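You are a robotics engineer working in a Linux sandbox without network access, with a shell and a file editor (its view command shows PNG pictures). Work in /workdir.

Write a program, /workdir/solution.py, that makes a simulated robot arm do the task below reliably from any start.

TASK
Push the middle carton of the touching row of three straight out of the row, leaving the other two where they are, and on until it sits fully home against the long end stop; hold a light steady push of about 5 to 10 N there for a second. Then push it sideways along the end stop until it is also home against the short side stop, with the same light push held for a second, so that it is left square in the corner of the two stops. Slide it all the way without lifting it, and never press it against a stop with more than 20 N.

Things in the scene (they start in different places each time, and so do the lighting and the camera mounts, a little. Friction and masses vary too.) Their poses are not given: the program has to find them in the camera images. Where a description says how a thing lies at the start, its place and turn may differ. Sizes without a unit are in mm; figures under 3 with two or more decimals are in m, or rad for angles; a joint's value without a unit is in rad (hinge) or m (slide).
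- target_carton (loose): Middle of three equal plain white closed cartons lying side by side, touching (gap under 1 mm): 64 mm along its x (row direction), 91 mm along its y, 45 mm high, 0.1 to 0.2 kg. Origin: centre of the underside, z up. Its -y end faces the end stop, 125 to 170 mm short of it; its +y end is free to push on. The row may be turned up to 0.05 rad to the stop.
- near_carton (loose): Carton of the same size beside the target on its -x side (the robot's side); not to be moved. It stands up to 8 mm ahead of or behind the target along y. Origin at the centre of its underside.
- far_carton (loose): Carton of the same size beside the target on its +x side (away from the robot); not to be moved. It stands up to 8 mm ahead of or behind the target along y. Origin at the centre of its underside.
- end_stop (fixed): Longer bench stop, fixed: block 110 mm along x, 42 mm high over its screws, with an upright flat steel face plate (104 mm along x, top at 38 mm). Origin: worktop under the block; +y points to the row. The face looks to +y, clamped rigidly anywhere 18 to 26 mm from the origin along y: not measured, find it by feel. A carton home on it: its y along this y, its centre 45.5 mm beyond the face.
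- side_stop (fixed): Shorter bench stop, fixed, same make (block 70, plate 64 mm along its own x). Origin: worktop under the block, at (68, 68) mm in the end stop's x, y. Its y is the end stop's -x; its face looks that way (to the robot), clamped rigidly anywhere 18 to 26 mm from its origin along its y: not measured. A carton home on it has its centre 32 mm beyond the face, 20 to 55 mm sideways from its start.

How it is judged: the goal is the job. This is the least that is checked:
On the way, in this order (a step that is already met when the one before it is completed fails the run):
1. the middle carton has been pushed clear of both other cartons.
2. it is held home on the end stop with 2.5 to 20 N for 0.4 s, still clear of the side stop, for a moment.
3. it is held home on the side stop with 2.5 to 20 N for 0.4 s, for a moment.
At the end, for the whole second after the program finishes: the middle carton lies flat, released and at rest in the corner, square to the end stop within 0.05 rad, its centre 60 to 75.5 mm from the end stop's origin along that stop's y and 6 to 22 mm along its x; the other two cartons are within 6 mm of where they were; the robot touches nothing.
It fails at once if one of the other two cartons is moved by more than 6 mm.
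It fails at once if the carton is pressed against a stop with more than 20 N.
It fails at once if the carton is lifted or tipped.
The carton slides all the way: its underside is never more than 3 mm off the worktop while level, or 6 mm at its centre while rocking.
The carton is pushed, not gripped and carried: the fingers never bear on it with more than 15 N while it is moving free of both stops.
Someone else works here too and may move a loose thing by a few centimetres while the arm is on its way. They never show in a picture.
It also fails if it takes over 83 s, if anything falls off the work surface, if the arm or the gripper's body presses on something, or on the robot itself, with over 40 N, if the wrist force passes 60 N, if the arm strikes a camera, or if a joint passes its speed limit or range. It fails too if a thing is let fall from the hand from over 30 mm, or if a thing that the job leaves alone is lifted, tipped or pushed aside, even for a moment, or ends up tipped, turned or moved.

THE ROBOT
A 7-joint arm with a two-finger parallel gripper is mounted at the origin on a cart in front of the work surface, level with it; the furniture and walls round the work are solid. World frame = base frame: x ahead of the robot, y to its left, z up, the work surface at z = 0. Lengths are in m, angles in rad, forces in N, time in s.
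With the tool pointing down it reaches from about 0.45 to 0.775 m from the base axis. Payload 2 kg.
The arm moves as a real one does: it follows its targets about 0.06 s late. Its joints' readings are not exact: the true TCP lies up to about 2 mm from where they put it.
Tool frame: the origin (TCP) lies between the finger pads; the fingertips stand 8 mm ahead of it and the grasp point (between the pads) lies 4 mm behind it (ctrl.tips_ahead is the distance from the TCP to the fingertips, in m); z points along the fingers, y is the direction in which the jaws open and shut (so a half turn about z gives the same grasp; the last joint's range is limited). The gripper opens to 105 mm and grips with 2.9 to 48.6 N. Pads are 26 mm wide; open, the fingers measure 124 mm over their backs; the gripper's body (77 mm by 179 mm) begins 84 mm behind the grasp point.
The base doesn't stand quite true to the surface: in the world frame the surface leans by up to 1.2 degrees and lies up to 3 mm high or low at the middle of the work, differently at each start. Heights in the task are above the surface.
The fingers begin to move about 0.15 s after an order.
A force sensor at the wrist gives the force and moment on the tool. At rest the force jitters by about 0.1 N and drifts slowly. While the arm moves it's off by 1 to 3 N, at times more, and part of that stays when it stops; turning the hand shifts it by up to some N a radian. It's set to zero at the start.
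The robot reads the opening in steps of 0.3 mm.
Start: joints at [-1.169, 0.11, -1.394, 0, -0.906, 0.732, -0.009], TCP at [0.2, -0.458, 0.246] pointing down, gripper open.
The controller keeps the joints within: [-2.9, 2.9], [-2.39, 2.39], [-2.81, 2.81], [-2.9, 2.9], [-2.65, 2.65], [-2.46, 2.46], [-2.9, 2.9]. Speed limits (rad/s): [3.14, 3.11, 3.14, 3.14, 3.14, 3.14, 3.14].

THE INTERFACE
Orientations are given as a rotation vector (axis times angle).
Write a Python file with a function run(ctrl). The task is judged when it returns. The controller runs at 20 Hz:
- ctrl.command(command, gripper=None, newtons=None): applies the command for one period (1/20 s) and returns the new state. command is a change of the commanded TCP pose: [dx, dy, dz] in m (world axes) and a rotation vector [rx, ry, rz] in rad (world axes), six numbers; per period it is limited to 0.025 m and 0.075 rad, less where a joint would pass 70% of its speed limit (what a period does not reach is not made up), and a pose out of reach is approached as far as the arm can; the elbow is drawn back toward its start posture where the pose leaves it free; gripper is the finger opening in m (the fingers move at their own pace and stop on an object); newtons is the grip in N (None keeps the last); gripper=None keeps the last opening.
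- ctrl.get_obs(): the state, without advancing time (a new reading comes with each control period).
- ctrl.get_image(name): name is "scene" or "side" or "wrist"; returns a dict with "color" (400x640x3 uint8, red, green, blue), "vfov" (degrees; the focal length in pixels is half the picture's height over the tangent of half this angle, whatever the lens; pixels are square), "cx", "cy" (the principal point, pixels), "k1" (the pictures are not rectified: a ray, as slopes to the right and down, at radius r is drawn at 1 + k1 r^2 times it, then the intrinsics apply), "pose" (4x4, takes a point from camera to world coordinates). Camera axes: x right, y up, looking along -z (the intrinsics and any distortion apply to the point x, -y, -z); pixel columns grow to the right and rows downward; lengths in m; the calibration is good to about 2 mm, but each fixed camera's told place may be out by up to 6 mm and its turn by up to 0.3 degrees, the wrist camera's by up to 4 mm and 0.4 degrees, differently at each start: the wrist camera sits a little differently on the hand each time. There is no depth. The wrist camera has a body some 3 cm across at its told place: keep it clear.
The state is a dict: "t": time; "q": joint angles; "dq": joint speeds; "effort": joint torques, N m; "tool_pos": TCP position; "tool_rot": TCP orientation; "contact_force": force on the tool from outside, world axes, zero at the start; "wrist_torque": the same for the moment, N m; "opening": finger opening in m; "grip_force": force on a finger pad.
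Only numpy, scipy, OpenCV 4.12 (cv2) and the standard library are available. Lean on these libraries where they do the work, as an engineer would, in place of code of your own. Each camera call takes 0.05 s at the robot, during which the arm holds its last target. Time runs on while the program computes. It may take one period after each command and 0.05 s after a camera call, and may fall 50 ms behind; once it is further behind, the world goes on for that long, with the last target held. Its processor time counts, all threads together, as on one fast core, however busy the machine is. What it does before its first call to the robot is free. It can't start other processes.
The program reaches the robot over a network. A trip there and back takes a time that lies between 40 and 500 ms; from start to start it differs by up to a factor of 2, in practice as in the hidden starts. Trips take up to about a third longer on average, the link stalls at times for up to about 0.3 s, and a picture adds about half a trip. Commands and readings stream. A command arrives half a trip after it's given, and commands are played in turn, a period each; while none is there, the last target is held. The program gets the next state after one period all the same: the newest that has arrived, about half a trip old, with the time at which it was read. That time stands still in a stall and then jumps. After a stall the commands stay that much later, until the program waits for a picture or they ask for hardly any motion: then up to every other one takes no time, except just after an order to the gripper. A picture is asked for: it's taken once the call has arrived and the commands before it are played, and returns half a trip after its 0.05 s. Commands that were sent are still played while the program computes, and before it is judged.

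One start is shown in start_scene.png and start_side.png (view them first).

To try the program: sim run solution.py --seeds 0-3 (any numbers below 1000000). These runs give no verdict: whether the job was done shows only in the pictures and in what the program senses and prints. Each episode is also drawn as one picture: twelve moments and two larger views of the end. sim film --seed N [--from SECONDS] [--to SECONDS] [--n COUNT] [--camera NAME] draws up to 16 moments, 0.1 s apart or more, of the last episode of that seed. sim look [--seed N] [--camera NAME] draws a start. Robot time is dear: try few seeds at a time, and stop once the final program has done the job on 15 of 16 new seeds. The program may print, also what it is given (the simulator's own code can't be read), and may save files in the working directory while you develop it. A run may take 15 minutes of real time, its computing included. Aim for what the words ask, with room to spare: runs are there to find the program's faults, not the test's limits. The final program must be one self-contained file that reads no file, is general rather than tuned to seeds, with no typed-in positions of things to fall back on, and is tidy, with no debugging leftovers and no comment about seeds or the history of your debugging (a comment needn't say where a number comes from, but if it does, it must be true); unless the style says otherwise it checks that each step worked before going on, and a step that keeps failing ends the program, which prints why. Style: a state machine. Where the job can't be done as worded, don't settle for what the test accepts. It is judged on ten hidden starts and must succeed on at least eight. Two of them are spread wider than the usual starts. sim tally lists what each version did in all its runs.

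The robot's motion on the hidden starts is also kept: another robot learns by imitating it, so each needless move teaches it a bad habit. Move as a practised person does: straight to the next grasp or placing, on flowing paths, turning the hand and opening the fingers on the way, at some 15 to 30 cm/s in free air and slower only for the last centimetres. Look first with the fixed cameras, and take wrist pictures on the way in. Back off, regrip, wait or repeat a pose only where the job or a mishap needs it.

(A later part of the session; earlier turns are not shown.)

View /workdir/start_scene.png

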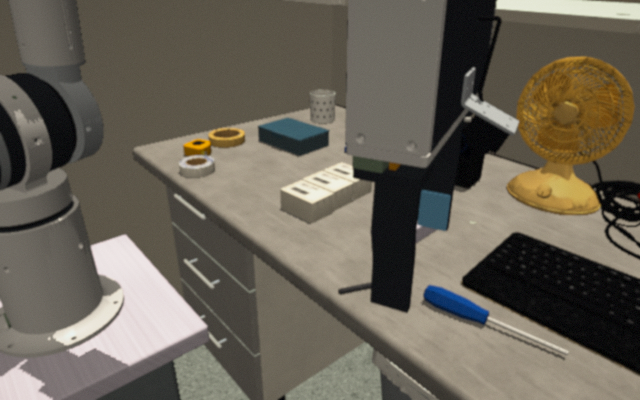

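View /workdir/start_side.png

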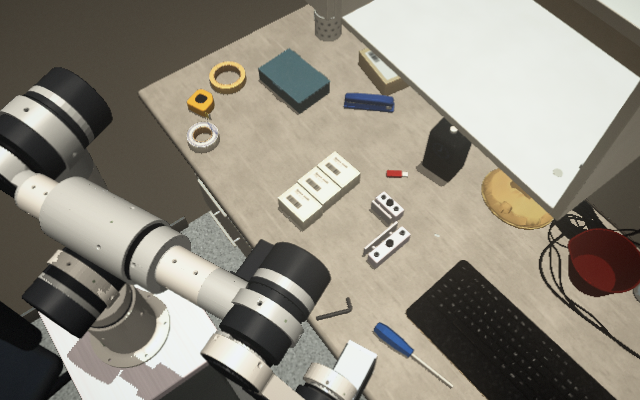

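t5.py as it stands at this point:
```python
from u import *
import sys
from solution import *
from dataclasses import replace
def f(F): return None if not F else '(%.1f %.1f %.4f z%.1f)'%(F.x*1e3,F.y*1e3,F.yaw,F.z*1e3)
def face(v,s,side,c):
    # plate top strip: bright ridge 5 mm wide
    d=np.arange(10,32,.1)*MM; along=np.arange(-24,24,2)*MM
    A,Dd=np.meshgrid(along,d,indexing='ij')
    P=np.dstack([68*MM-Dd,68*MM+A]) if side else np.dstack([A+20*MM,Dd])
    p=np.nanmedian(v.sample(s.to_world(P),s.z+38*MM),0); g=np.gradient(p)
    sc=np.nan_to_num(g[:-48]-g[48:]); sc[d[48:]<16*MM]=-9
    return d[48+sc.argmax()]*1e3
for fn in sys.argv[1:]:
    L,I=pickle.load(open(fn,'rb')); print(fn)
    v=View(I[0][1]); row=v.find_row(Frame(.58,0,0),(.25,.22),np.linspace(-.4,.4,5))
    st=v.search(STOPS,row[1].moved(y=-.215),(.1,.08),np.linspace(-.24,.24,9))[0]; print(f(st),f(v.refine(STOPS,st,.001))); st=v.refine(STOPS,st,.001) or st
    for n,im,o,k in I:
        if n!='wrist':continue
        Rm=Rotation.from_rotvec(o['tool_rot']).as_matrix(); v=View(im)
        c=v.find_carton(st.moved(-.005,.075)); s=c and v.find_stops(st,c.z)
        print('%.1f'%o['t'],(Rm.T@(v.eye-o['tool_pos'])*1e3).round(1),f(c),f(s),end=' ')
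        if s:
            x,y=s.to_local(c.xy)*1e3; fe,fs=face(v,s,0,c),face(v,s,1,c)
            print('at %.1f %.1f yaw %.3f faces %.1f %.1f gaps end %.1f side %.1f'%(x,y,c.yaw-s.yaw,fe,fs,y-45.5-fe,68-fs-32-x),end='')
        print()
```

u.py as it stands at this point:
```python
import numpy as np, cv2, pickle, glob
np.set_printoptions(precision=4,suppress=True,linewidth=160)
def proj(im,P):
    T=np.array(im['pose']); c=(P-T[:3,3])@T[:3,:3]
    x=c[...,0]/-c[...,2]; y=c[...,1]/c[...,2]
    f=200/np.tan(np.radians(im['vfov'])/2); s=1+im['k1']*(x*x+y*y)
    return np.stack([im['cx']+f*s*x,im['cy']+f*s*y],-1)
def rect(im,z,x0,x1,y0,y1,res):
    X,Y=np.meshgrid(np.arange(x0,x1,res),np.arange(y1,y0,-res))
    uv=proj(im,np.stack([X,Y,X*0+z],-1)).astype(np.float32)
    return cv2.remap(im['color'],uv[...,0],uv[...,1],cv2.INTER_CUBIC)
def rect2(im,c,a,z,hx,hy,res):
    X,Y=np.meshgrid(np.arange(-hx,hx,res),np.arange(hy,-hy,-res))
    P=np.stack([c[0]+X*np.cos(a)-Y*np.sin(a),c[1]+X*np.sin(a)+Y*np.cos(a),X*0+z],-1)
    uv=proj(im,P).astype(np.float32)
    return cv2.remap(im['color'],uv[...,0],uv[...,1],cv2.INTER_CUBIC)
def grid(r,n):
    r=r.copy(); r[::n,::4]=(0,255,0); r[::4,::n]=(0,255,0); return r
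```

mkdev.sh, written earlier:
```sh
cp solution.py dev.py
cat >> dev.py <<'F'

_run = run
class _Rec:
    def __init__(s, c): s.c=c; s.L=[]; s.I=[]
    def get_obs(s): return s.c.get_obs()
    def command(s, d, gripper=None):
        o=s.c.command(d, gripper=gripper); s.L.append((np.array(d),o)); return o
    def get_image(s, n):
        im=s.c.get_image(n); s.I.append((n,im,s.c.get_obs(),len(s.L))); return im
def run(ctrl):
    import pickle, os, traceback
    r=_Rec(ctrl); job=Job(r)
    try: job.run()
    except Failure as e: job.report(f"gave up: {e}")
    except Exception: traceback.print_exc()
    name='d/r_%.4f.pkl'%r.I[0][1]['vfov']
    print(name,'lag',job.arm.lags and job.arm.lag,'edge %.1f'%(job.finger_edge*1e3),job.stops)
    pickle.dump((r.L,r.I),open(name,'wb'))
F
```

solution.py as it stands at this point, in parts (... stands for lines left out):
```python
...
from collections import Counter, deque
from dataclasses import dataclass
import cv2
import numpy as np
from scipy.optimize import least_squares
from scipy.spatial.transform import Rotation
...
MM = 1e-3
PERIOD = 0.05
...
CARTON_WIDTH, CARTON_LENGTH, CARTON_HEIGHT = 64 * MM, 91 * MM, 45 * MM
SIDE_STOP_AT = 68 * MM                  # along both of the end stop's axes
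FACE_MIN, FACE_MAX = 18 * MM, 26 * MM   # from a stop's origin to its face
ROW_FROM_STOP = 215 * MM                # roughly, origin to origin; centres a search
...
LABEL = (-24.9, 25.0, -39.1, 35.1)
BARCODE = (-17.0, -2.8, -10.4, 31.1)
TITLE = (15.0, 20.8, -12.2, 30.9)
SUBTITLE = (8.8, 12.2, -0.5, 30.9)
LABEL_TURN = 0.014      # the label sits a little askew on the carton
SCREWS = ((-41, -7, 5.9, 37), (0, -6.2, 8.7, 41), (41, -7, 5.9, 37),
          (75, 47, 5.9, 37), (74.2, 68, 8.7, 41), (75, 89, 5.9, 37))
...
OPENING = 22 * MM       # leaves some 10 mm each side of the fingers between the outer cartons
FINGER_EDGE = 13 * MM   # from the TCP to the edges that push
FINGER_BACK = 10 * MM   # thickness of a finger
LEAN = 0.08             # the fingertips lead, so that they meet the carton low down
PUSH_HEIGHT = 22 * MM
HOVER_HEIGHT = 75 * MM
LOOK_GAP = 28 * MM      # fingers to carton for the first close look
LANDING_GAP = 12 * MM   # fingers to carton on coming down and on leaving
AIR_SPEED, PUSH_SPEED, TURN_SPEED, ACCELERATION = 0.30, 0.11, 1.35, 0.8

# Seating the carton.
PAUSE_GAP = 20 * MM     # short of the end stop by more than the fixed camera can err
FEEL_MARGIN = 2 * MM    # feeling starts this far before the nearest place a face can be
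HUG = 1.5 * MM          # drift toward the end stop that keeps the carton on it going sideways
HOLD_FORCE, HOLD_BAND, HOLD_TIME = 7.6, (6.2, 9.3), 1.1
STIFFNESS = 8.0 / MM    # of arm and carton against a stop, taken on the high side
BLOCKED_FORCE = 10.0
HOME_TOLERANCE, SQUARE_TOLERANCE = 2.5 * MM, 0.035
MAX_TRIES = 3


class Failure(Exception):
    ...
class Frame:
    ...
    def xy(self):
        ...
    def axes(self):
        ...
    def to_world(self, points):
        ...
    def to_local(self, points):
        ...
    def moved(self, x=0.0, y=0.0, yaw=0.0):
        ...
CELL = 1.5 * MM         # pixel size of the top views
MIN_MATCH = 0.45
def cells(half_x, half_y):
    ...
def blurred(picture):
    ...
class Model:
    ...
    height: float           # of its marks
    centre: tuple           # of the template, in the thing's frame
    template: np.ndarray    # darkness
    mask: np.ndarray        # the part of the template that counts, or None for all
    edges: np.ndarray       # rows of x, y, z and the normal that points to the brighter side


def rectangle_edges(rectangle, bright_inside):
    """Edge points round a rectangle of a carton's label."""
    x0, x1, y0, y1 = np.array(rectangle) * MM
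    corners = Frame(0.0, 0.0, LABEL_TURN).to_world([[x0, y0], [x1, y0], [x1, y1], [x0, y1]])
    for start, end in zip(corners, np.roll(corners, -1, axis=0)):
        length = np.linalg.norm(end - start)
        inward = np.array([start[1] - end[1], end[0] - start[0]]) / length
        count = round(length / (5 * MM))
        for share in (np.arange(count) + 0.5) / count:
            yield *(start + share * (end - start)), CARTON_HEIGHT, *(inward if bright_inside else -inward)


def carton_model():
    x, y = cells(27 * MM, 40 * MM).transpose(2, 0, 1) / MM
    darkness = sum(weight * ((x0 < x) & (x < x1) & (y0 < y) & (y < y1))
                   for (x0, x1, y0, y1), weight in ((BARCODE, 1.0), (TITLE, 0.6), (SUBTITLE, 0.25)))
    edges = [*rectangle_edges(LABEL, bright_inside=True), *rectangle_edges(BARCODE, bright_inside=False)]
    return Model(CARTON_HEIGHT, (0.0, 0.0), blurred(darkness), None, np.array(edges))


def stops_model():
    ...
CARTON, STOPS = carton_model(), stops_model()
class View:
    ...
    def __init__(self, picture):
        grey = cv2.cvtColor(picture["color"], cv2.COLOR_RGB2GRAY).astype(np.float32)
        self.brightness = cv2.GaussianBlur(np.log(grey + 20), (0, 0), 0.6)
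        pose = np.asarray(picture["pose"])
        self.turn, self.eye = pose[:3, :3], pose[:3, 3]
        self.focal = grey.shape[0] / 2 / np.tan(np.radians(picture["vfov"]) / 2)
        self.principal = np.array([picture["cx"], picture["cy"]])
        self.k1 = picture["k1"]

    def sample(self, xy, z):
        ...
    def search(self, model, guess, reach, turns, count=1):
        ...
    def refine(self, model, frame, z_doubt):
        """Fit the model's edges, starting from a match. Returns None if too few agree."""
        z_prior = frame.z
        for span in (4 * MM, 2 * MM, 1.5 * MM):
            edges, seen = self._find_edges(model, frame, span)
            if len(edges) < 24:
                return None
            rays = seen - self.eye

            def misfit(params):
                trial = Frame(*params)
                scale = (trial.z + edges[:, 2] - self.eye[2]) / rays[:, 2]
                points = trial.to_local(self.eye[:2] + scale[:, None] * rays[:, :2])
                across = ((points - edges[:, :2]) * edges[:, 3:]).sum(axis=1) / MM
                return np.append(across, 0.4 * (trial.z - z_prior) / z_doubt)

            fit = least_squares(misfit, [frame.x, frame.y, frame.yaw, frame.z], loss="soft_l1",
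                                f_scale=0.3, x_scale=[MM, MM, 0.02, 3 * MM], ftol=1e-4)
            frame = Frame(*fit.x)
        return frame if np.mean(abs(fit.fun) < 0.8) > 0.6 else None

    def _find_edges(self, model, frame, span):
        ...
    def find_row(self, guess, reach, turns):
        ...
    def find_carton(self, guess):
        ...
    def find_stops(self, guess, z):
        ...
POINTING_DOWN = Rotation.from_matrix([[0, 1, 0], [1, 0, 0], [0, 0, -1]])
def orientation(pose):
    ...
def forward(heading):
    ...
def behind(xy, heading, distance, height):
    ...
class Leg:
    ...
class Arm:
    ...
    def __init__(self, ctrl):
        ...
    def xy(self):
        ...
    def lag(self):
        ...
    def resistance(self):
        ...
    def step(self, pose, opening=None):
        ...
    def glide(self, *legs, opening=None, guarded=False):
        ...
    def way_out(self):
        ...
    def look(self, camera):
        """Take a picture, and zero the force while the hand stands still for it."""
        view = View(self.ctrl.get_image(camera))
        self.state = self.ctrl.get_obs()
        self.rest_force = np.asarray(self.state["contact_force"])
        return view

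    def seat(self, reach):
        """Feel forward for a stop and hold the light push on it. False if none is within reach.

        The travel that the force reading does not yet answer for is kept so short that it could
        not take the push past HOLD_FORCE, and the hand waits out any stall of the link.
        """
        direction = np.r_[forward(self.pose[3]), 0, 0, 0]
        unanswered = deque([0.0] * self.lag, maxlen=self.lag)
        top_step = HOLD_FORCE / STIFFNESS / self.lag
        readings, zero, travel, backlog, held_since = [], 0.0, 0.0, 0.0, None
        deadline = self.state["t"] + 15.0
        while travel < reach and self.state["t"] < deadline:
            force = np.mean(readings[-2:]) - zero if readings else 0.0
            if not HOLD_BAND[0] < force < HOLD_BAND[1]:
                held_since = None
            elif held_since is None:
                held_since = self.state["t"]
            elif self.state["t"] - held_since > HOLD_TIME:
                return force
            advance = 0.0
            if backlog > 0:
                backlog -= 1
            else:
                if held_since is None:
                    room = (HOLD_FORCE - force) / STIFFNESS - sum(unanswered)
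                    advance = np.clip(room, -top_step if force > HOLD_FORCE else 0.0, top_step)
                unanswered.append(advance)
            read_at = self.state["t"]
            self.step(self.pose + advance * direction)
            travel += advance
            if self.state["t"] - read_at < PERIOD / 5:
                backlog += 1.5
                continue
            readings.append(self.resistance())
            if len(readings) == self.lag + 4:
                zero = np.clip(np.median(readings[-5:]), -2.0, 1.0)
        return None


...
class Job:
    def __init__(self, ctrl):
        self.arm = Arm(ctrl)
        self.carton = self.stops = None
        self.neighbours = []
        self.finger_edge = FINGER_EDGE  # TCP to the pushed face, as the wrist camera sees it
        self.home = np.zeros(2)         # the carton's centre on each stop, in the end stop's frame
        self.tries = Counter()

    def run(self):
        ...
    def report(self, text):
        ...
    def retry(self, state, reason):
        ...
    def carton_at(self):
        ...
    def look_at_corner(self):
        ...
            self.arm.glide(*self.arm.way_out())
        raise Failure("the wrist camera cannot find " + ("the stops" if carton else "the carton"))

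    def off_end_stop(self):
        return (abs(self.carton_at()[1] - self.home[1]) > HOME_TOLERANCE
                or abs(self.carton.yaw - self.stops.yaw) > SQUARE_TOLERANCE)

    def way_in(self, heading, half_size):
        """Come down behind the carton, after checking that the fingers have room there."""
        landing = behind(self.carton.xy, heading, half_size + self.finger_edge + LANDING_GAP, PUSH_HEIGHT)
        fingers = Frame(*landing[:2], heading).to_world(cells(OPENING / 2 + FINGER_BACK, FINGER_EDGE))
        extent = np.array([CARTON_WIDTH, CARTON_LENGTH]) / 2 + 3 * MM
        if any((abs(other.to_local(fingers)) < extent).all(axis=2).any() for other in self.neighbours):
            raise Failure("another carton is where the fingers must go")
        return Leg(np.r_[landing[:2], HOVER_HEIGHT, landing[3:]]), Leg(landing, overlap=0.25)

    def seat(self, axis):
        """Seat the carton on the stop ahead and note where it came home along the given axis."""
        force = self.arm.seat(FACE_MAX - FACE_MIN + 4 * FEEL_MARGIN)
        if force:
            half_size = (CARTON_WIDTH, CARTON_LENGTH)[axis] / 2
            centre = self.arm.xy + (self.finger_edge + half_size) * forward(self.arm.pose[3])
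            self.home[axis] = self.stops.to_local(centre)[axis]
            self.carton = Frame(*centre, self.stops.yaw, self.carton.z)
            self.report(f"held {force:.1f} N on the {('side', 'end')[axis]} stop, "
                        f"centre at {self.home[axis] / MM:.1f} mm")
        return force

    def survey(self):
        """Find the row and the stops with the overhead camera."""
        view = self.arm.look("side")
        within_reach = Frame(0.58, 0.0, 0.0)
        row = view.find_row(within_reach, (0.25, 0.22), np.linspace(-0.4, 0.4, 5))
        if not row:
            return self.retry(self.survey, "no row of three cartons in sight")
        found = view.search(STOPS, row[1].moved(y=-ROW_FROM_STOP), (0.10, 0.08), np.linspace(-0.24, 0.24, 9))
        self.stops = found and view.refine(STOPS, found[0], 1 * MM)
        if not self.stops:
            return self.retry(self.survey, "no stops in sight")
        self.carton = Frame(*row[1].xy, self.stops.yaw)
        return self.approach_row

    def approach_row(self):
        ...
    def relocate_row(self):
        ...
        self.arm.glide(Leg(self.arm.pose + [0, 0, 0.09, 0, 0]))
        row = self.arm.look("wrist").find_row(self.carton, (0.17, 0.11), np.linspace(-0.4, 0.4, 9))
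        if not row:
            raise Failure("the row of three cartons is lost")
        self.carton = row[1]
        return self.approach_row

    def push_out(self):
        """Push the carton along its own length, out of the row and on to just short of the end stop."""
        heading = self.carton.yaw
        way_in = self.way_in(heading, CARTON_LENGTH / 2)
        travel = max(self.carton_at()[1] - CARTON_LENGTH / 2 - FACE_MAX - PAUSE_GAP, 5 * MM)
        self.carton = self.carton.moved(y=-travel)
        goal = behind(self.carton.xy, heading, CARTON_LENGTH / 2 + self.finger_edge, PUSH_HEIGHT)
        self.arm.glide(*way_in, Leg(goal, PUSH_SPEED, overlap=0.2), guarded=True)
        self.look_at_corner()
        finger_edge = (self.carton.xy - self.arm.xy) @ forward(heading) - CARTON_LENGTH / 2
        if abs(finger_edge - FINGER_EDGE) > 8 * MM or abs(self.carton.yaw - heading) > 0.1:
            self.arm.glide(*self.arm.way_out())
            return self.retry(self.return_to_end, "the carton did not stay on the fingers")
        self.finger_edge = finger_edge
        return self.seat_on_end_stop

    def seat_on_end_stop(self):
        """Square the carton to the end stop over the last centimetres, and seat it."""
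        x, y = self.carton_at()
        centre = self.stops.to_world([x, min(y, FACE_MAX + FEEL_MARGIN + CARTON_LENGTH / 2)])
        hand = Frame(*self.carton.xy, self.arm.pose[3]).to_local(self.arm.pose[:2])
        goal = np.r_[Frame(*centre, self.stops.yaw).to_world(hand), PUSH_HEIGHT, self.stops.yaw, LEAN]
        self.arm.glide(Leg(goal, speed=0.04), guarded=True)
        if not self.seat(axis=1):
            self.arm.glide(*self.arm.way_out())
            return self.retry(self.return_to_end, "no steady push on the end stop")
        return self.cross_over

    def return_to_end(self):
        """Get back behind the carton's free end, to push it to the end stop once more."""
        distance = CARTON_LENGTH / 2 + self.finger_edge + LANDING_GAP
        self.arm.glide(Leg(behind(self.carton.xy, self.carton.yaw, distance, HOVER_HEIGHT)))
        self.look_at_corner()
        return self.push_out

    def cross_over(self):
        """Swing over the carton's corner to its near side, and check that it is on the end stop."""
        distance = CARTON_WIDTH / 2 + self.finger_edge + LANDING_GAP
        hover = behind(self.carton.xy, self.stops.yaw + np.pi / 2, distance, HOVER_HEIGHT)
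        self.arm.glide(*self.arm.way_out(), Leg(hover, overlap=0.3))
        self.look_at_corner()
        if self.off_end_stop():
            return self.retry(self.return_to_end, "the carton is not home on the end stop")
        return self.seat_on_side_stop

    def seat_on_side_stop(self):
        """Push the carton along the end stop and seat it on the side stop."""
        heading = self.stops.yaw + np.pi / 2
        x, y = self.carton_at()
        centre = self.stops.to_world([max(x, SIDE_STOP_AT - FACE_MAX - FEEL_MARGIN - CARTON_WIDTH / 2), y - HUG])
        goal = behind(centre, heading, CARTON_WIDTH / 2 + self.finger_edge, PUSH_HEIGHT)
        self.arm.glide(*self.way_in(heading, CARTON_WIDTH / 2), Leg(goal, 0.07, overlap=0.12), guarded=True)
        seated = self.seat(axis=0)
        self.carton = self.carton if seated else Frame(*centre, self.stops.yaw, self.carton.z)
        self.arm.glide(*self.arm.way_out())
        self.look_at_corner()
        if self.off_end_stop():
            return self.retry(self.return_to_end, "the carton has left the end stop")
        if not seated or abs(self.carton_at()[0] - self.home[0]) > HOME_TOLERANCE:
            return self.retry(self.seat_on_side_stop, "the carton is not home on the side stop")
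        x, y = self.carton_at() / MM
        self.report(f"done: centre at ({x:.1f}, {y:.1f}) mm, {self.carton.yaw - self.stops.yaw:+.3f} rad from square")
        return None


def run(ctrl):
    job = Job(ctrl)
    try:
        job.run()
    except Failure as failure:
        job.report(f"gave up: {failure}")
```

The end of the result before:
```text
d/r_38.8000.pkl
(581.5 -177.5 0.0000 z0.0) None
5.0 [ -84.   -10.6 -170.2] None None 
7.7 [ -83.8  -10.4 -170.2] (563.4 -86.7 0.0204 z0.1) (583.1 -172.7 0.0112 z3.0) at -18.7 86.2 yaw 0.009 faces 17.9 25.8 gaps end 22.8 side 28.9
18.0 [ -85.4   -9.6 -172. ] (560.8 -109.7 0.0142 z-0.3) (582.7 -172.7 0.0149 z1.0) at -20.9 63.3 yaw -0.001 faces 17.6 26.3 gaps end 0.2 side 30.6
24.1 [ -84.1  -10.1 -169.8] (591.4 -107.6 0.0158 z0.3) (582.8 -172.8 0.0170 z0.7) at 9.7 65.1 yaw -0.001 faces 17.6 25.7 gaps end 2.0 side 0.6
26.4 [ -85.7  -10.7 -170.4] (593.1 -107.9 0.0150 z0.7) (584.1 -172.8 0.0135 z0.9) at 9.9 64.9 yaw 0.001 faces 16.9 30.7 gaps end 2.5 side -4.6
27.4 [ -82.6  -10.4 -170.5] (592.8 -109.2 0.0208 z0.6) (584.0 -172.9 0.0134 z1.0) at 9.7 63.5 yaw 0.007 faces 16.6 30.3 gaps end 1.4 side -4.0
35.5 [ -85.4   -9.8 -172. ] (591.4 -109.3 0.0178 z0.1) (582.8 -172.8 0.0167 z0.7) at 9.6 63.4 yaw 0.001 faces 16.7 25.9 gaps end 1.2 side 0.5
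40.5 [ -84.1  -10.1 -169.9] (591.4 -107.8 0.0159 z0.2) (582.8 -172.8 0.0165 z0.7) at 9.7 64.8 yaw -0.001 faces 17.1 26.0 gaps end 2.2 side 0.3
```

```bash
cd /workdir; python3 - <<'E'
s=open('solution.py').read()
def rep(a,b):
    global s
    assert s.count(a)==1,a
    s=s.replace(a,b)
rep("""HUG = 1.5 * MM          # drift toward the end stop that keeps the carton on it going sideways
HOLD_FORCE, HOLD_BAND, HOLD_TIME = 7.6, (6.2, 9.3), 1.1
""","""END_FEEL_FROM = FACE_MAX + FEEL_MARGIN + CARTON_LENGTH / 2  # carton centre, end stop's frame
SIDE_FEEL_FROM = SIDE_STOP_AT - FACE_MAX - FEEL_MARGIN - CARTON_WIDTH / 2
HUG = 0.17              # slant of the sideways push, which keeps the carton on the end stop
HOLD_FORCE, HOLD_TIME = 7.8, 1.1
HOLD_BEGINS, HOLD_LASTS = (6.7, 9.2), (5.7, 9.9)    # force bands
""")
rep("""        return frame if np.mean(abs(fit.fun) < 0.8) > 0.6 else None
""","""        pixel = np.linalg.norm(rays[0]) / self.focal / MM
        return frame if np.mean(abs(fit.fun) < max(0.8, 0.7 * pixel)) > 0.6 else None
""")
rep("""    def seat(self, reach):
        \"\"\"Feel forward for a stop and hold the light push on it. False if none is within reach.
""","""    def seat(self, reach, slant):
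        \"\"\"Feel forward for a stop and hold the light push on it. Returns the force, or None.
""")
rep("forward(self.pose[3]), 0, 0, 0]","forward(self.pose[3] - slant), 0, 0, 0]")
rep("""            if not HOLD_BAND[0] < force < HOLD_BAND[1]:
""","""            low, high = HOLD_BEGINS if held_since is None else HOLD_LASTS
            if not low < force < high:
""")
rep("""    def seat(self, axis):
""","""    def seat(self, axis, slant=0.0):
""")
rep("FACE_MIN + 4 * FEEL_MARGIN)","FACE_MIN + 4 * FEEL_MARGIN, slant)")
a=s.index("    def seat(self, axis"); b=s.index("    def survey")
s=s[:a]+'''    def seat(self, axis, slant=0.0):
        """Seat the carton on the stop ahead and note where it came home along the given axis."""
        force = self.arm.seat(FACE_MAX - FACE_MIN + 4 * FEEL_MARGIN, slant)
        half_size = (CARTON_WIDTH, CARTON_LENGTH)[axis] / 2
        centre = self.arm.xy + (self.finger_edge + half_size) * forward(self.arm.pose[3])
        self.carton = Frame(*centre, self.stops.yaw, self.carton.z)
        if force:
            self.home[axis] = self.carton_at()[axis]
            self.report(f"held {force:.1f} N on the {('side', 'end')[axis]} stop, "
                        f"centre at {self.home[axis] / MM:.1f} mm")
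        return force is not None

'''+s[b:]
rep('''    def way_in(self, heading, half_size):
        """Come down behind the carton, after checking that the fingers have room there."""
        landing = behind(self.carton.xy, heading,''','''    def way_in(self, centre, heading, half_size):
        """Come down behind the carton, after checking that the fingers have room there."""
        landing = behind(centre, heading,''')
rep('''        self.stops = found and view.refine(STOPS, found[0], 1 * MM)
        if not self.stops:
            return self.retry(self.survey, "no stops in sight")
''','''        if not found:
            return self.retry(self.survey, "no stops in sight")
        self.stops = view.refine(STOPS, found[0], 1 * MM) or found[0]
''')
a=s.index("    def push_out"); b=s.index("def run(ctrl)")
s=s[:a]+'''    def push_out(self):
        """Push the carton along its own length, out of the row and on to just short of the end stop."""
        heading = self.carton.yaw
        way_in = self.way_in(self.carton.xy, heading, CARTON_LENGTH / 2)
        self.carton = self.carton.moved(y=END_FEEL_FROM + PAUSE_GAP - self.carton_at()[1])
        goal = behind(self.carton.xy, heading, CARTON_LENGTH / 2 + self.finger_edge, PUSH_HEIGHT)
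        self.arm.glide(*way_in, Leg(goal, PUSH_SPEED, overlap=0.2), guarded=True)
        self.look_at_corner()
        finger_edge = (self.carton.xy - self.arm.xy) @ forward(heading) - CARTON_LENGTH / 2
        if abs(finger_edge - FINGER_EDGE) > 8 * MM or abs(self.carton.yaw - heading) > 0.1:
            self.arm.glide(*self.arm.way_out())
            return self.retry(self.return_to_end, "the carton did not stay on the fingers")
        self.finger_edge = finger_edge
        return self.square_up

    def square_up(self):
        """Turn the carton square to the end stop over the last centimetres."""
        x, y = self.carton_at()
        centre = self.stops.to_world([x, min(y, END_FEEL_FROM)])
        hand = Frame(*self.carton.xy, self.arm.pose[3]).to_local(self.arm.pose[:2])
        goal = np.r_[Frame(*centre, self.stops.yaw).to_world(hand), PUSH_HEIGHT, self.stops.yaw, LEAN]
        self.arm.glide(Leg(goal, speed=0.04), guarded=True)
        return self.seat_on_end_stop

    def return_to_end(self):
        """Get behind the carton's free end again and bring it back up to the end stop."""
        heading, distance = self.stops.yaw, CARTON_LENGTH / 2 + self.finger_edge
        self.arm.glide(Leg(behind(self.carton.xy, heading, distance + LANDING_GAP, HOVER_HEIGHT)))
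        self.look_at_corner()
        goal = behind(self.stops.to_world([self.carton_at()[0], END_FEEL_FROM]), heading, distance, PUSH_HEIGHT)
        self.arm.glide(*self.way_in(self.carton.xy, heading, CARTON_LENGTH / 2), Leg(goal, 0.04), guarded=True)
        return self.seat_on_end_stop

    def seat_on_end_stop(self):
        if self.seat(axis=1):
            return self.cross_over
        self.arm.glide(*self.arm.way_out())
        return self.retry(self.return_to_end, "no steady push on the end stop")

    def cross_over(self):
        """Swing over the carton's corner to its near side, and check that it is on the end stop."""
        distance = CARTON_WIDTH / 2 + self.finger_edge + LANDING_GAP
        hover = behind(self.side_push()[0], self.stops.yaw + np.pi / 2, distance, HOVER_HEIGHT)
        self.arm.glide(*self.arm.way_out(), Leg(hover, overlap=0.3))
        self.look_at_corner()
        if self.off_end_stop():
            return self.retry(self.return_to_end, "the carton is not home on the end stop")
        self.home[1] = self.carton_at()[1]
        return self.push_along

    def push_along(self):
        """Push the carton along the end stop to just short of the side stop."""
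        heading = self.stops.yaw + np.pi / 2
        start, end = self.side_push()
        goal = behind(end, heading, CARTON_WIDTH / 2 + self.finger_edge, PUSH_HEIGHT)
        self.arm.glide(*self.way_in(start, heading, CARTON_WIDTH / 2), Leg(goal, 0.07, overlap=0.12), guarded=True)
        return self.seat_on_side_stop

    def seat_on_side_stop(self):
        seated = self.seat(axis=0, slant=HUG)
        self.arm.glide(*self.arm.way_out())
        return self.inspect if seated else self.retry(self.inspect_unseated, "no steady push on the side stop")

    def inspect(self):
        """With the hand clear, see that the carton has stayed where it came home."""
        self.look_at_corner()
        if self.off_end_stop():
            return self.retry(self.return_to_end, "the carton has left the end stop")
        if not abs(self.carton_at()[0] - self.home[0]) < HOME_TOLERANCE:
            return self.retry(self.push_along, "the carton is not home on the side stop")
        x, y = self.carton_at() / MM
        self.report(f"done: centre at ({x:.1f}, {y:.1f}) mm, {self.carton.yaw - self.stops.yaw:+.3f} rad from square")
        return None


'''+s[b:]
rep('''        seated = self.seat(axis=0, slant=HUG)
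        self.arm.glide(*self.arm.way_out())
        return self.inspect if seated else self.retry(self.inspect_unseated, "no steady push on the side stop")
''','''        self.seat(axis=0, slant=HUG)
        self.arm.glide(*self.arm.way_out())
        return self.inspect
''')
rep('''        if force:
            self.home[axis] = self.carton_at()[axis]
''','''        self.home[axis] = self.carton_at()[axis] if force else np.inf
        if force:
''')
rep("        if not abs(self.carton_at()[0] - self.home[0]) < HOME","        if abs(self.carton_at()[0] - self.home[0]) > HOME")
rep("self.home = np.zeros(2)         # the carton's centre on each stop, in the end stop's frame","self.home = np.full(2, np.inf)  # the carton's centre when on each stop, in the end stop's frame")
rep('''    def way_in(''','''    def side_push(self):
        """Start and end of the slanted line along which the fingers aim in the sideways push."""
        x, y = self.carton_at()
        drift = HUG * (SIDE_FEEL_FROM - x + LANDING_GAP)
        return self.stops.to_world([[x, y + drift / 2], [SIDE_FEEL_FROM, y - drift / 2]])

    def way_in(''')
open('solution.py','w').write(s)
E
rm d/r_*; sh mkdev.sh; sim run dev.py --seeds 3-8;  python3 t5.py d/r_*.pkl 2>&1 | grep -v -i warn
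```

```text
seed 3: ran (26.39 s, 0.18 s of it while the program computed)
  peaks (forces smoothed over 0.04 s; joint_speed as a share of its limit): {'wrist_N': 9.83, 'joint_speed': 0.51}
  printed:
      4.5 s  row found 5 mm from its first sighting
     15.7 s  held 7.2 N on the end stop, centre at 62.7 mm
     23.8 s  held 6.7 N on the side stop, centre at 11.1 mm
     25.0 s  done: centre at (9.7, 63.4) mm, +0.004 rad from square
    d/r_0.07662.pkl lag 7 edge 13.3 Frame(x=np.float64(0.5828141393483582), y=np.float64(-0.17279871982508685), yaw=np.float64(0.016312009576145592), z=np.float64(0.0005772074705730829))
seed 4: ran (22.4 s, 0.17 s of it while the program computed)
  peaks (forces smoothed over 0.04 s; joint_speed as a share of its limit): {'wrist_N': 11.24, 'joint_speed': 0.51}
  printed:
      4.3 s  row found 5 mm from its first sighting
     11.6 s  held 9.1 N on the end stop, centre at 69.4 mm
     19.9 s  held 7.6 N on the side stop, centre at 10.7 mm
     21.0 s  done: centre at (10.5, 69.6) mm, -0.000 rad from square
    d/r_0.12103.pkl lag 6 edge 13.7 Frame(x=np.float64(0.5033705966923436), y=np.float64(-0.19341927777215398), yaw=np.float64(-0.09679639563717858), z=np.float64(0.0005399988021128399))
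seed 5: ran (27.32 s, 0.17 s of it while the program computed)
  peaks (forces smoothed over 0.04 s; joint_speed as a share of its limit): {'wrist_N': 10.26, 'joint_speed': 0.51}
  printed:
      4.5 s  row found 6 mm from its first sighting
     13.8 s  held 9.3 N on the end stop, centre at 67.4 mm
     24.7 s  held 7.2 N on the side stop, centre at 16.7 mm
     25.9 s  done: centre at (15.3, 67.6) mm, -0.015 rad from square
    d/r_0.12933.pkl lag 7 edge 16.3 Frame(x=np.float64(0.5488963015141743), y=np.float64(-0.242217820873244), yaw=np.float64(-0.05687034647164364), z=np.float64(-0.005453359097071068))
seed 6: ran (29.67 s, 0.17 s of it while the program computed)
  peaks (forces smoothed over 0.04 s; joint_speed as a share of its limit): {'wrist_N': 10.67, 'joint_speed': 0.5}
  printed:
      4.6 s  row found 8 mm from its first sighting
     13.6 s  held 7.8 N on the end stop, centre at 68.1 mm
     27.2 s  held 7.6 N on the side stop, centre at 17.7 mm
     28.3 s  done: centre at (17.1, 68.8) mm, +0.003 rad from square
    d/r_0.12026.pkl lag 9 edge 12.8 Frame(x=np.float64(0.5705969569327094), y=np.float64(-0.15727967543105253), yaw=np.float64(-0.028602337730681077), z=np.float64(0.003921509226843498))
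seed 7: ran (27.05 s, 0.16 s of it while the program computed)
  peaks (forces smoothed over 0.04 s; joint_speed as a share of its limit): {'wrist_N': 9.67, 'joint_speed': 0.49}
  printed:
      4.9 s  row found 8 mm from its first sighting
     14.2 s  held 8.3 N on the end stop, centre at 64.6 mm
     24.6 s  held 6.8 N on the side stop, centre at 17.8 mm
     25.7 s  done: centre at (16.4, 65.1) mm, +0.003 rad from square
    d/r_0.09132.pkl lag 6 edge 13.1 Frame(x=np.float64(0.5439345906069991), y=np.float64(-0.058985731064516066), yaw=np.float64(-0.06452865886603024), z=np.float64(0.002834108208426731))
seed 8: ran (23.97 s, 0.14 s of it while the program computed)
  peaks (forces smoothed over 0.04 s; joint_speed as a share of its limit): {'wrist_N': 10.5, 'joint_speed': 0.52}
  printed:
      4.2 s  row found 11 mm from its first sighting
     10.6 s  held 6.7 N on the end stop, centre at 71.9 mm
     21.5 s  held 7.5 N on the side stop, centre at 17.6 mm
     22.6 s  done: centre at (16.9, 71.2) mm, +0.001 rad from square
    d/r_0.13712.pkl lag 6 edge 12.0 Frame(x=np.float64(0.5618614430955325), y=np.float64(-0.21689713950235395), yaw=np.float64(0.06439672573153307), z=np.float64(0.0008402278432069014))
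seed 3 drawn, picture: /workdir/pics/film_13_3.png
seed 4 drawn, picture: /workdir/pics/film_13_4.png
seed 5 drawn, picture: /workdir/pics/film_13_5.png
seed 6 drawn, picture: /workdir/pics/film_13_6.png
seed 7 drawn, picture: /workdir/pics/film_13_7.png
seed 8 drawn, picture: /workdir/pics/film_13_8.png
6 run
  p=np.nanmedian(v.sample(s.to_world(P),s.z+38*MM),0); g=np.gradient(p)
d/r_0.07662.pkl
(581.5 -177.5 0.0000 z0.0) (581.9 -178.1 0.0226 z0.9)
4.5 [ -84.   -10.6 -170.2] None None 
7.2 [ -83.8  -10.4 -170.2] (563.5 -85.7 0.0237 z0.2) (583.7 -173.4 0.0201 z3.1) at -18.5 88.1 yaw 0.004 faces 18.6 26.1 gaps end 24.0 side 28.4
18.4 [ -85.7   -9.6 -172.3] (561.2 -109.7 0.0127 z-0.4) (582.6 -172.7 0.0147 z1.0) at -20.5 63.4 yaw -0.002 faces 17.3 26.0 gaps end 0.6 side 30.5
25.0 [ -84.2  -10.2 -170.1] (591.5 -109.3 0.0202 z0.4) (582.8 -172.8 0.0164 z0.6) at 9.7 63.4 yaw 0.004 faces 16.8 25.4 gaps end 1.1 side 0.9
d/r_0.09132.pkl
(540.8 -57.7 -0.0600 z0.0) (538.3 -59.3 -0.0693 z4.1)
4.9 [ -83.9  -10.4 -170.2] None None 
7.5 [ -83.7  -10.4 -170.3] (532.6 34.3 -0.0809 z3.0) (546.6 -60.0 -0.0676 z4.0) at -20.4 93.1 yaw -0.013 faces 19.8 19.4 gaps end 27.8 side 37.0
16.8 [ -84.8   -9.6 -171.6] (527.5 7.4 -0.0609 z1.9) (543.8 -58.7 -0.0667 z2.9) at -20.7 65.0 yaw 0.006 faces 19.0 18.9 gaps end 0.5 side 37.8
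25.7 [ -84.   -10.4 -169.8] (564.5 4.9 -0.0608 z2.5) (543.9 -59.0 -0.0646 z2.9) at 16.4 65.1 yaw 0.004 faces 18.5 18.7 gaps end 1.1 side 0.9
d/r_0.12026.pkl
(574.5 -152.6 -0.0600 z0.0) (575.0 -153.3 -0.0349 z-0.0)
4.6 [ -84.   -10.5 -170.2] None None 
7.1 [ -83.8  -10.4 -170.3] (558.8 -59.3 0.0116 z4.6) (570.6 -155.7 -0.0304 z4.9) at -14.7 96.0 yaw 0.042 faces 22.3 18.0 gaps end 28.2 side 32.7
16.5 [ -84.5  -10.4 -171. ] (556.7 -88.0 -0.0306 z4.4) (570.5 -157.2 -0.0286 z4.0) at -15.7 68.8 yaw -0.002 faces 23.0 18.0 gaps end 0.3 side 33.7
28.3 [ -84.1  -10.3 -169.8] (589.7 -89.0 -0.0259 z4.0) (570.6 -157.3 -0.0287 z3.9) at 17.1 68.8 yaw 0.003 faces 22.3 18.2 gaps end 1.0 side 0.7
d/r_0.12103.pkl
(497.0 -194.6 -0.1200 z0.0) (498.3 -194.5 -0.1026 z-0.7)
4.3 [ -83.8  -10.4 -170.2] None None 
7.0 [ -83.7  -10.4 -170.3] (496.7 -101.4 -0.0973 z0.3) (503.8 -194.7 -0.0937 z1.0) at -15.8 92.2 yaw -0.004 faces 23.5 24.7 gaps end 23.2 side 27.1
14.3 [ -84.8   -9.9 -171.3] (493.9 -122.7 -0.1020 z-0.1) (503.3 -193.4 -0.0963 z0.6) at -16.2 69.4 yaw -0.006 faces 23.7 24.9 gaps end 0.2 side 27.3
21.0 [ -84.1  -10.1 -169.8] (520.5 -125.1 -0.0977 z-0.7) (503.4 -193.4 -0.0968 z0.5) at 10.4 69.6 yaw -0.001 faces 19.7 24.2 gaps end 4.4 side 1.4
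d/r_0.12933.pkl
(541.4 -241.5 -0.0600 z0.0) (541.6 -241.8 -0.0479 z0.8)
4.5 [ -83.9  -10.5 -170.2] None None 
7.4 [ -83.7  -10.4 -170.3] (514.5 -150.4 -0.0863 z-4.5) (545.1 -244.0 -0.0577 z-3.7) at -36.0 91.7 yaw -0.029 faces 22.4 19.8 gaps end 23.8 side 52.2
16.6 [ -85.7  -10.  -172.3] (516.7 -175.3 -0.1080 z7.5) (548.5 -242.4 -0.0569 z-5.3) at -35.6 65.2 yaw -0.051 faces 21.8 19.2 gaps end -2.1 side 52.4
25.9 [ -84.1  -10.3 -169.8] (567.9 -175.8 -0.0813 z-4.8) (548.9 -242.2 -0.0569 z-5.4) at 15.2 67.4 yaw -0.024 faces 21.3 17.1 gaps end 0.6 side 3.7
d/r_0.13712.pkl
(560.4 -227.4 0.0600 z0.0) (561.8 -226.8 0.0698 z-1.8)
4.2 [ -84.1  -10.6 -170.2] None None 
6.9 [ -83.8  -10.4 -170.3] (526.4 -135.1 0.0362 z0.5) (565.5 -217.6 0.0737 z1.0) at -32.9 85.1 yaw -0.038 faces 25.4 19.0 gaps end 14.2 side 49.9
13.5 [ -85.3  -10.1 -171.6] (523.9 -148.2 0.0774 z0.7) (561.7 -217.2 0.0669 z0.6) at -33.0 71.4 yaw 0.011 faces 25.2 18.3 gaps end 0.7 side 50.7
22.6 [ -84.1  -10.3 -169.8] (574.1 -144.8 0.0652 z0.3) (561.9 -216.9 0.0643 z0.8) at 16.9 71.1 yaw 0.001 faces 24.3 18.6 gaps end 1.3 side 0.5
```

```bash
cd /workdir; cat > t6.py <<'E'
from u import *
import sys
from solution import *
def f(F): return None if not F else '(%.1f %.1f %.4f z%.1f)'%(F.x*1e3,F.y*1e3,F.yaw,F.z*1e3)
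L,I=pickle.load(open(sys.argv[1],'rb'))
v=View(I[0][1]); row=v.find_row(Frame(.58,0,0),(.25,.22),np.linspace(-.4,.4,5))
st=v.search(STOPS,row[1].moved(y=-.215),(.1,.08),np.linspace(-.24,.24,9))[0]; st=v.refine(STOPS,st,.001) or st
A=[]
for j,(n,im,o,k) in enumerate(I[1:]):
    v=View(im); g=Frame(*row[1].xy,st.yaw) if j==0 else st.moved(-.005,.075)
    m=v.search(CARTON,g,(.045,.045) if j else (.02,.04),(0,))[0]; c=v.refine(CARTON,m,.01); print(f(m),f(c)); c=c or m
    r=rect2(im,c.xy,c.yaw,c.z+.045,.05,.055,.0002).copy()
    e,p=v._find_edges(CARTON,c,.002)
    for q,col in ((CARTON.edges[:,:2],(0,255,0)),(c.to_local(p[:,:2]),(255,0,0))):
        for x,y in q: cv2.circle(r,(int(250+x/.0002),int(275-y/.0002)),2,col,-1)
    A.append(r)
cv2.imwrite('m1.png',np.vstack([np.hstack(A[:2]),np.hstack(A[2:4])])[...,::-1])
E
python3 t6.py d/r_0.12933.pkl
```

View /workdir/m1.png

```text
(527.3 -12.1 -0.0479 z0.0) (526.9 -12.5 -0.0838 z-3.1)
(513.9 -150.4 -0.0479 z0.8) (514.5 -150.4 -0.0863 z-4.5)
(515.9 -173.0 -0.0479 z0.8) (516.7 -175.3 -0.1080 z7.5)
(568.3 -175.5 -0.0479 z0.8) (567.9 -175.8 -0.0813 z-4.8)
```

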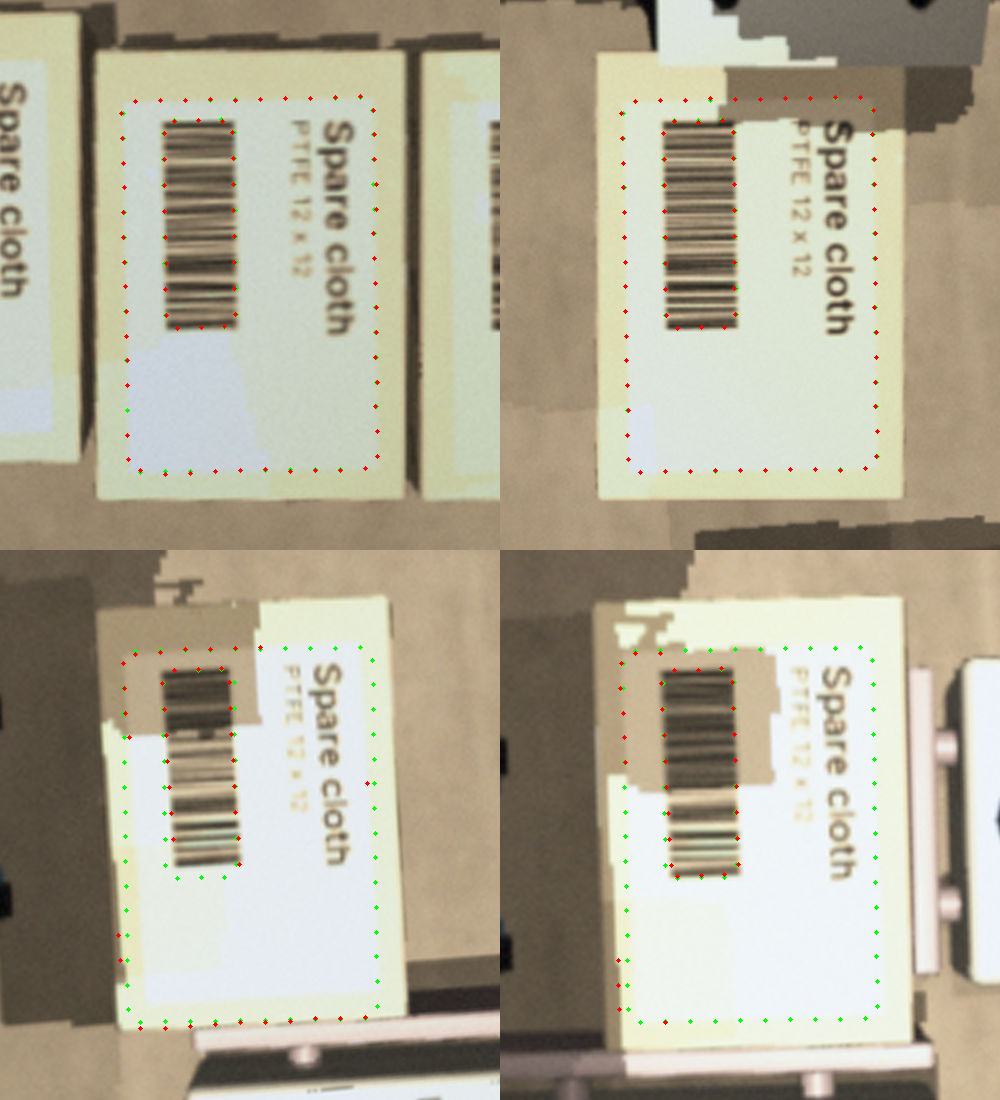

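```bash
cd /workdir; python3 - <<'E'
s=open('solution.py').read()
def rep(a,b):
    global s
    assert s.count(a)==1,a
    s=s.replace(a,b)
rep("LABEL = (","TOP = (-30.9, 30.9, -44.9, 44.9)     # inside the rounded edges\nLABEL = (")
rep('''def rectangle_edges(rectangle, bright_inside):
    """Edge points round a rectangle of a carton's label."""''','''def rectangle_edges(rectangle, turn, bright_inside):
    """Edge points round a rectangle on top of a carton."""''')
rep("Frame(0.0, 0.0, LABEL_TURN)","Frame(0.0, 0.0, turn)")
rep("""    edges = [*rectangle_edges(LABEL, bright_inside=True), *rectangle_edges(BARCODE, bright_inside=False)]
""","""    edges = [*rectangle_edges(TOP, 0.0, bright_inside=True),
             *rectangle_edges(LABEL, LABEL_TURN, bright_inside=True),
             *rectangle_edges(BARCODE, LABEL_TURN, bright_inside=False)]
""")
rep("""        grey = cv2.cvtColor(picture["color"], cv2.COLOR_RGB2GRAY).astype(np.float32)
        self.brightness = cv2.GaussianBlur(np.log(grey + 20), (0, 0), 0.6)
""","""        blue = picture["color"][..., 2].astype(np.float32)  # tells the label from the carton best
        self.brightness = cv2.GaussianBlur(np.log(blue + 20), (0, 0), 0.6)
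""")
rep("grey.shape","blue.shape")
rep("(4 * MM, 2 * MM, 1.5 * MM)","(3 * MM, 2.5 * MM, 2 * MM, 1.5 * MM)")
open('solution.py','w').write(s)
E
cat > t7.py <<'E'
from u import *
import sys
from solution import *
import solution as S
rng=np.random.default_rng(0)
def A(F): return np.array([F.x*1e3,F.y*1e3,F.yaw*100,F.z*1e3]) if F else np.full(4,np.nan)
sc=[]
_m=cv2.minMaxLoc
def mm(a):
    r=_m(a); sc.append(r[1]); return r
cv2.minMaxLoc=mm
for fn in sys.argv[1:]:
    L,I=pickle.load(open(fn,'rb')); print(fn)
    v=View(I[0][1]); sc.clear(); row=v.find_row(Frame(.58,0,0),(.25,.22),np.linspace(-.4,.4,5)); s1=np.array(sc).reshape(-1,3); sc.clear()
    st=v.search(STOPS,row[1].moved(y=-.215),(.1,.08),np.linspace(-.24,.24,9))[0]; r=v.refine(STOPS,st,.001); st=r or st
    print('  side',s1[s1.sum(1).argmax()].round(2),round(max(sc),2),bool(r))
    for j,(n,im,o,k) in enumerate([i for i in I if i[0]=='wrist']):
        v=View(im); Cs=[];Ss=[]; sc.clear()
        for t in range(8):
            if j==0:
                g=Frame(*row[1].xy+rng.uniform(-.03,.03,2),st.yaw+rng.uniform(-.05,.05),rng.uniform(-.006,.006))
                r=v.find_row(g,(.125,.06),(-.08,0,.08)); c=r and v.refine(CARTON,r[1],.01); s=None
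            else:
                g=st.moved(-.005,.075,rng.uniform(-.05,.05)); g=Frame(g.x,g.y,g.yaw,rng.uniform(-.006,.006)); c=v.find_carton(g)
                s=c and v.find_stops(st.moved(*rng.uniform(-.008,.008,2),rng.uniform(-.025,.025)),c.z)
            Cs.append(A(c));Ss.append(A(s))
        print('  ',j,'c',np.median(Cs,0).round(1),np.ptp(Cs,0).round(1),'s',np.median(Ss,0).round(1),np.ptp(Ss,0).round(1),'minscore %.2f'%min(sc))
E
python3 t7.py d/r_*.pkl
```

```text
d/r_0.07662.pkl
  side [0.96 0.96 0.95] 0.91 True
   0 c [561.3  30.2   2.    0.1] [0.  0.  0.  0.1] s [nan nan nan nan] [nan nan nan nan] minscore 0.81
   1 c [563.6 -85.6   2.2  -0.1] [0. 0. 0. 0.] s [ 584.2 -173.8    2.6    3.2] [1.5 1.7 2.3 0.6] minscore 0.56
   2 c [ 561.1 -109.6    1.5   -1. ] [0.  0.  0.1 0. ] s [ 582.6 -172.7    1.5    1. ] [0. 0. 0. 0.] minscore 0.91
   3 c [ 591.5 -109.1    2.    -0.3] [0. 0. 0. 0.] s [ 582.8 -172.8    1.6    0.6] [0.  0.  0.  0.1] minscore 0.92
d/r_0.09132.pkl
  side [0.95 0.94 0.93] 0.92 True
   0 c [543.  154.9  -8.7   4.2] [0. 0. 0. 0.] s [nan nan nan nan] [nan nan nan nan] minscore 0.88
   1 c [532.6  34.4  -8.3   2.7] [0.  0.  0.1 0. ] s [546.6 -60.   -6.7   4.1] [0.5 0.8 1.1 0.1] minscore 0.54
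   2 c [527.6   7.5  -6.1   2.1] [0.  0.  0.1 0.1] s [543.8 -58.7  -6.7   2.9] [0.  0.  0.  0.1] minscore 0.93
   3 c [564.5   5.   -6.1   2.5] [0.  0.  0.1 0.1] s [543.9 -59.   -6.4   2.8] [0. 0. 0. 0.] minscore 0.91
d/r_0.12026.pkl
  side [0.96 0.95 0.95] 0.89 True
   0 c [557.9  48.7   0.6   4.2] [0. 0. 0. 0.] s [nan nan nan nan] [nan nan nan nan] minscore 0.81
   1 c [558.8 -59.3   1.1   3.9] [0. 0. 0. 0.] s [ 570.8 -155.9   -2.9    4.7] [0.4 0.6 0.7 0.2] minscore 0.57
   2 c [556.8 -88.   -2.8   3.9] [0.  0.  0.  0.1] s [ 570.5 -157.2   -2.9    3.9] [0. 0. 0. 0.] minscore 0.91
   3 c [589.7 -88.9  -2.8   3. ] [0.  0.  0.1 0.1] s [ 570.6 -157.3   -2.9    3.9] [0. 0. 0. 0.] minscore 0.95
d/r_0.12103.pkl
  side [0.94 0.93 0.93] 0.92 True
   0 c [509.7  23.  -10.1  -0.5] [0. 0. 0. 0.] s [nan nan nan nan] [nan nan nan nan] minscore 0.81
   1 c [ 496.7 -101.4   -9.8   -0.1] [0. 0. 0. 0.] s [ 503.9 -194.7   -9.4    0.9] [0.1 0.1 0.1 0.2] minscore 0.57
   2 c [ 494.1 -122.6   -9.9   -0.2] [0. 0. 0. 0.] s [ 503.3 -193.4   -9.6    0.5] [0. 0. 0. 0.] minscore 0.93
   3 c [ 520.7 -125.1   -9.4   -0.7] [0. 0. 0. 0.] s [ 503.4 -193.4   -9.7    0.5] [0.  0.  0.  0.1] minscore 0.92
d/r_0.12933.pkl
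  side [0.95 0.94 0.93] 0.94 True
   0 c [526.9 -12.5  -8.2  -2.6] [0. 0. 0. 0.] s [nan nan nan nan] [nan nan nan nan] minscore 0.87
   1 c [ 514.5 -150.5   -8.7   -5.1] [0. 0. 0. 0.] s [ 545.2 -244.2   -5.5   -3.6] [0.4 0.5 0.6 0.2] minscore 0.55
   2 c [ 516.6 -172.5   -5.6   -5.3] [0.1 2.7 3.5 9.5] s [ 548.6 -242.5   -5.7   -5.5] [0.  0.  0.1 0.2] minscore 0.60
   3 c [ 568.4 -175.3   -5.3   -5.6] [ 1.1  3.4  0.5 12.8] s [ 548.9 -242.2   -5.7   -5.5] [0.  0.  0.  0.1] minscore 0.74
d/r_0.13712.pkl
  side [0.96 0.95 0.95] 0.95 True
   0 c [520.9  -4.4   3.9  -0.1] [0.  0.  0.  0.1] s [nan nan nan nan] [nan nan nan nan] minscore 0.74
   1 c [ 526.4 -135.2    3.6   -0. ] [0. 0. 0. 0.] s [ 566.  -217.8    7.7    0.8] [1.3 1.  1.4 0.2] minscore 0.57
   2 c [ 524.  -148.2    7.8    0.3] [0.  0.  0.  0.1] s [ 561.7 -217.2    6.7    0.5] [0. 0. 0. 0.] minscore 0.93
   3 c [ 574.  -144.7    6.3   -0.2] [0. 0. 0. 0.] s [ 561.9 -216.9    6.4    0.7] [0. 0. 0. 0.] minscore 0.92
```

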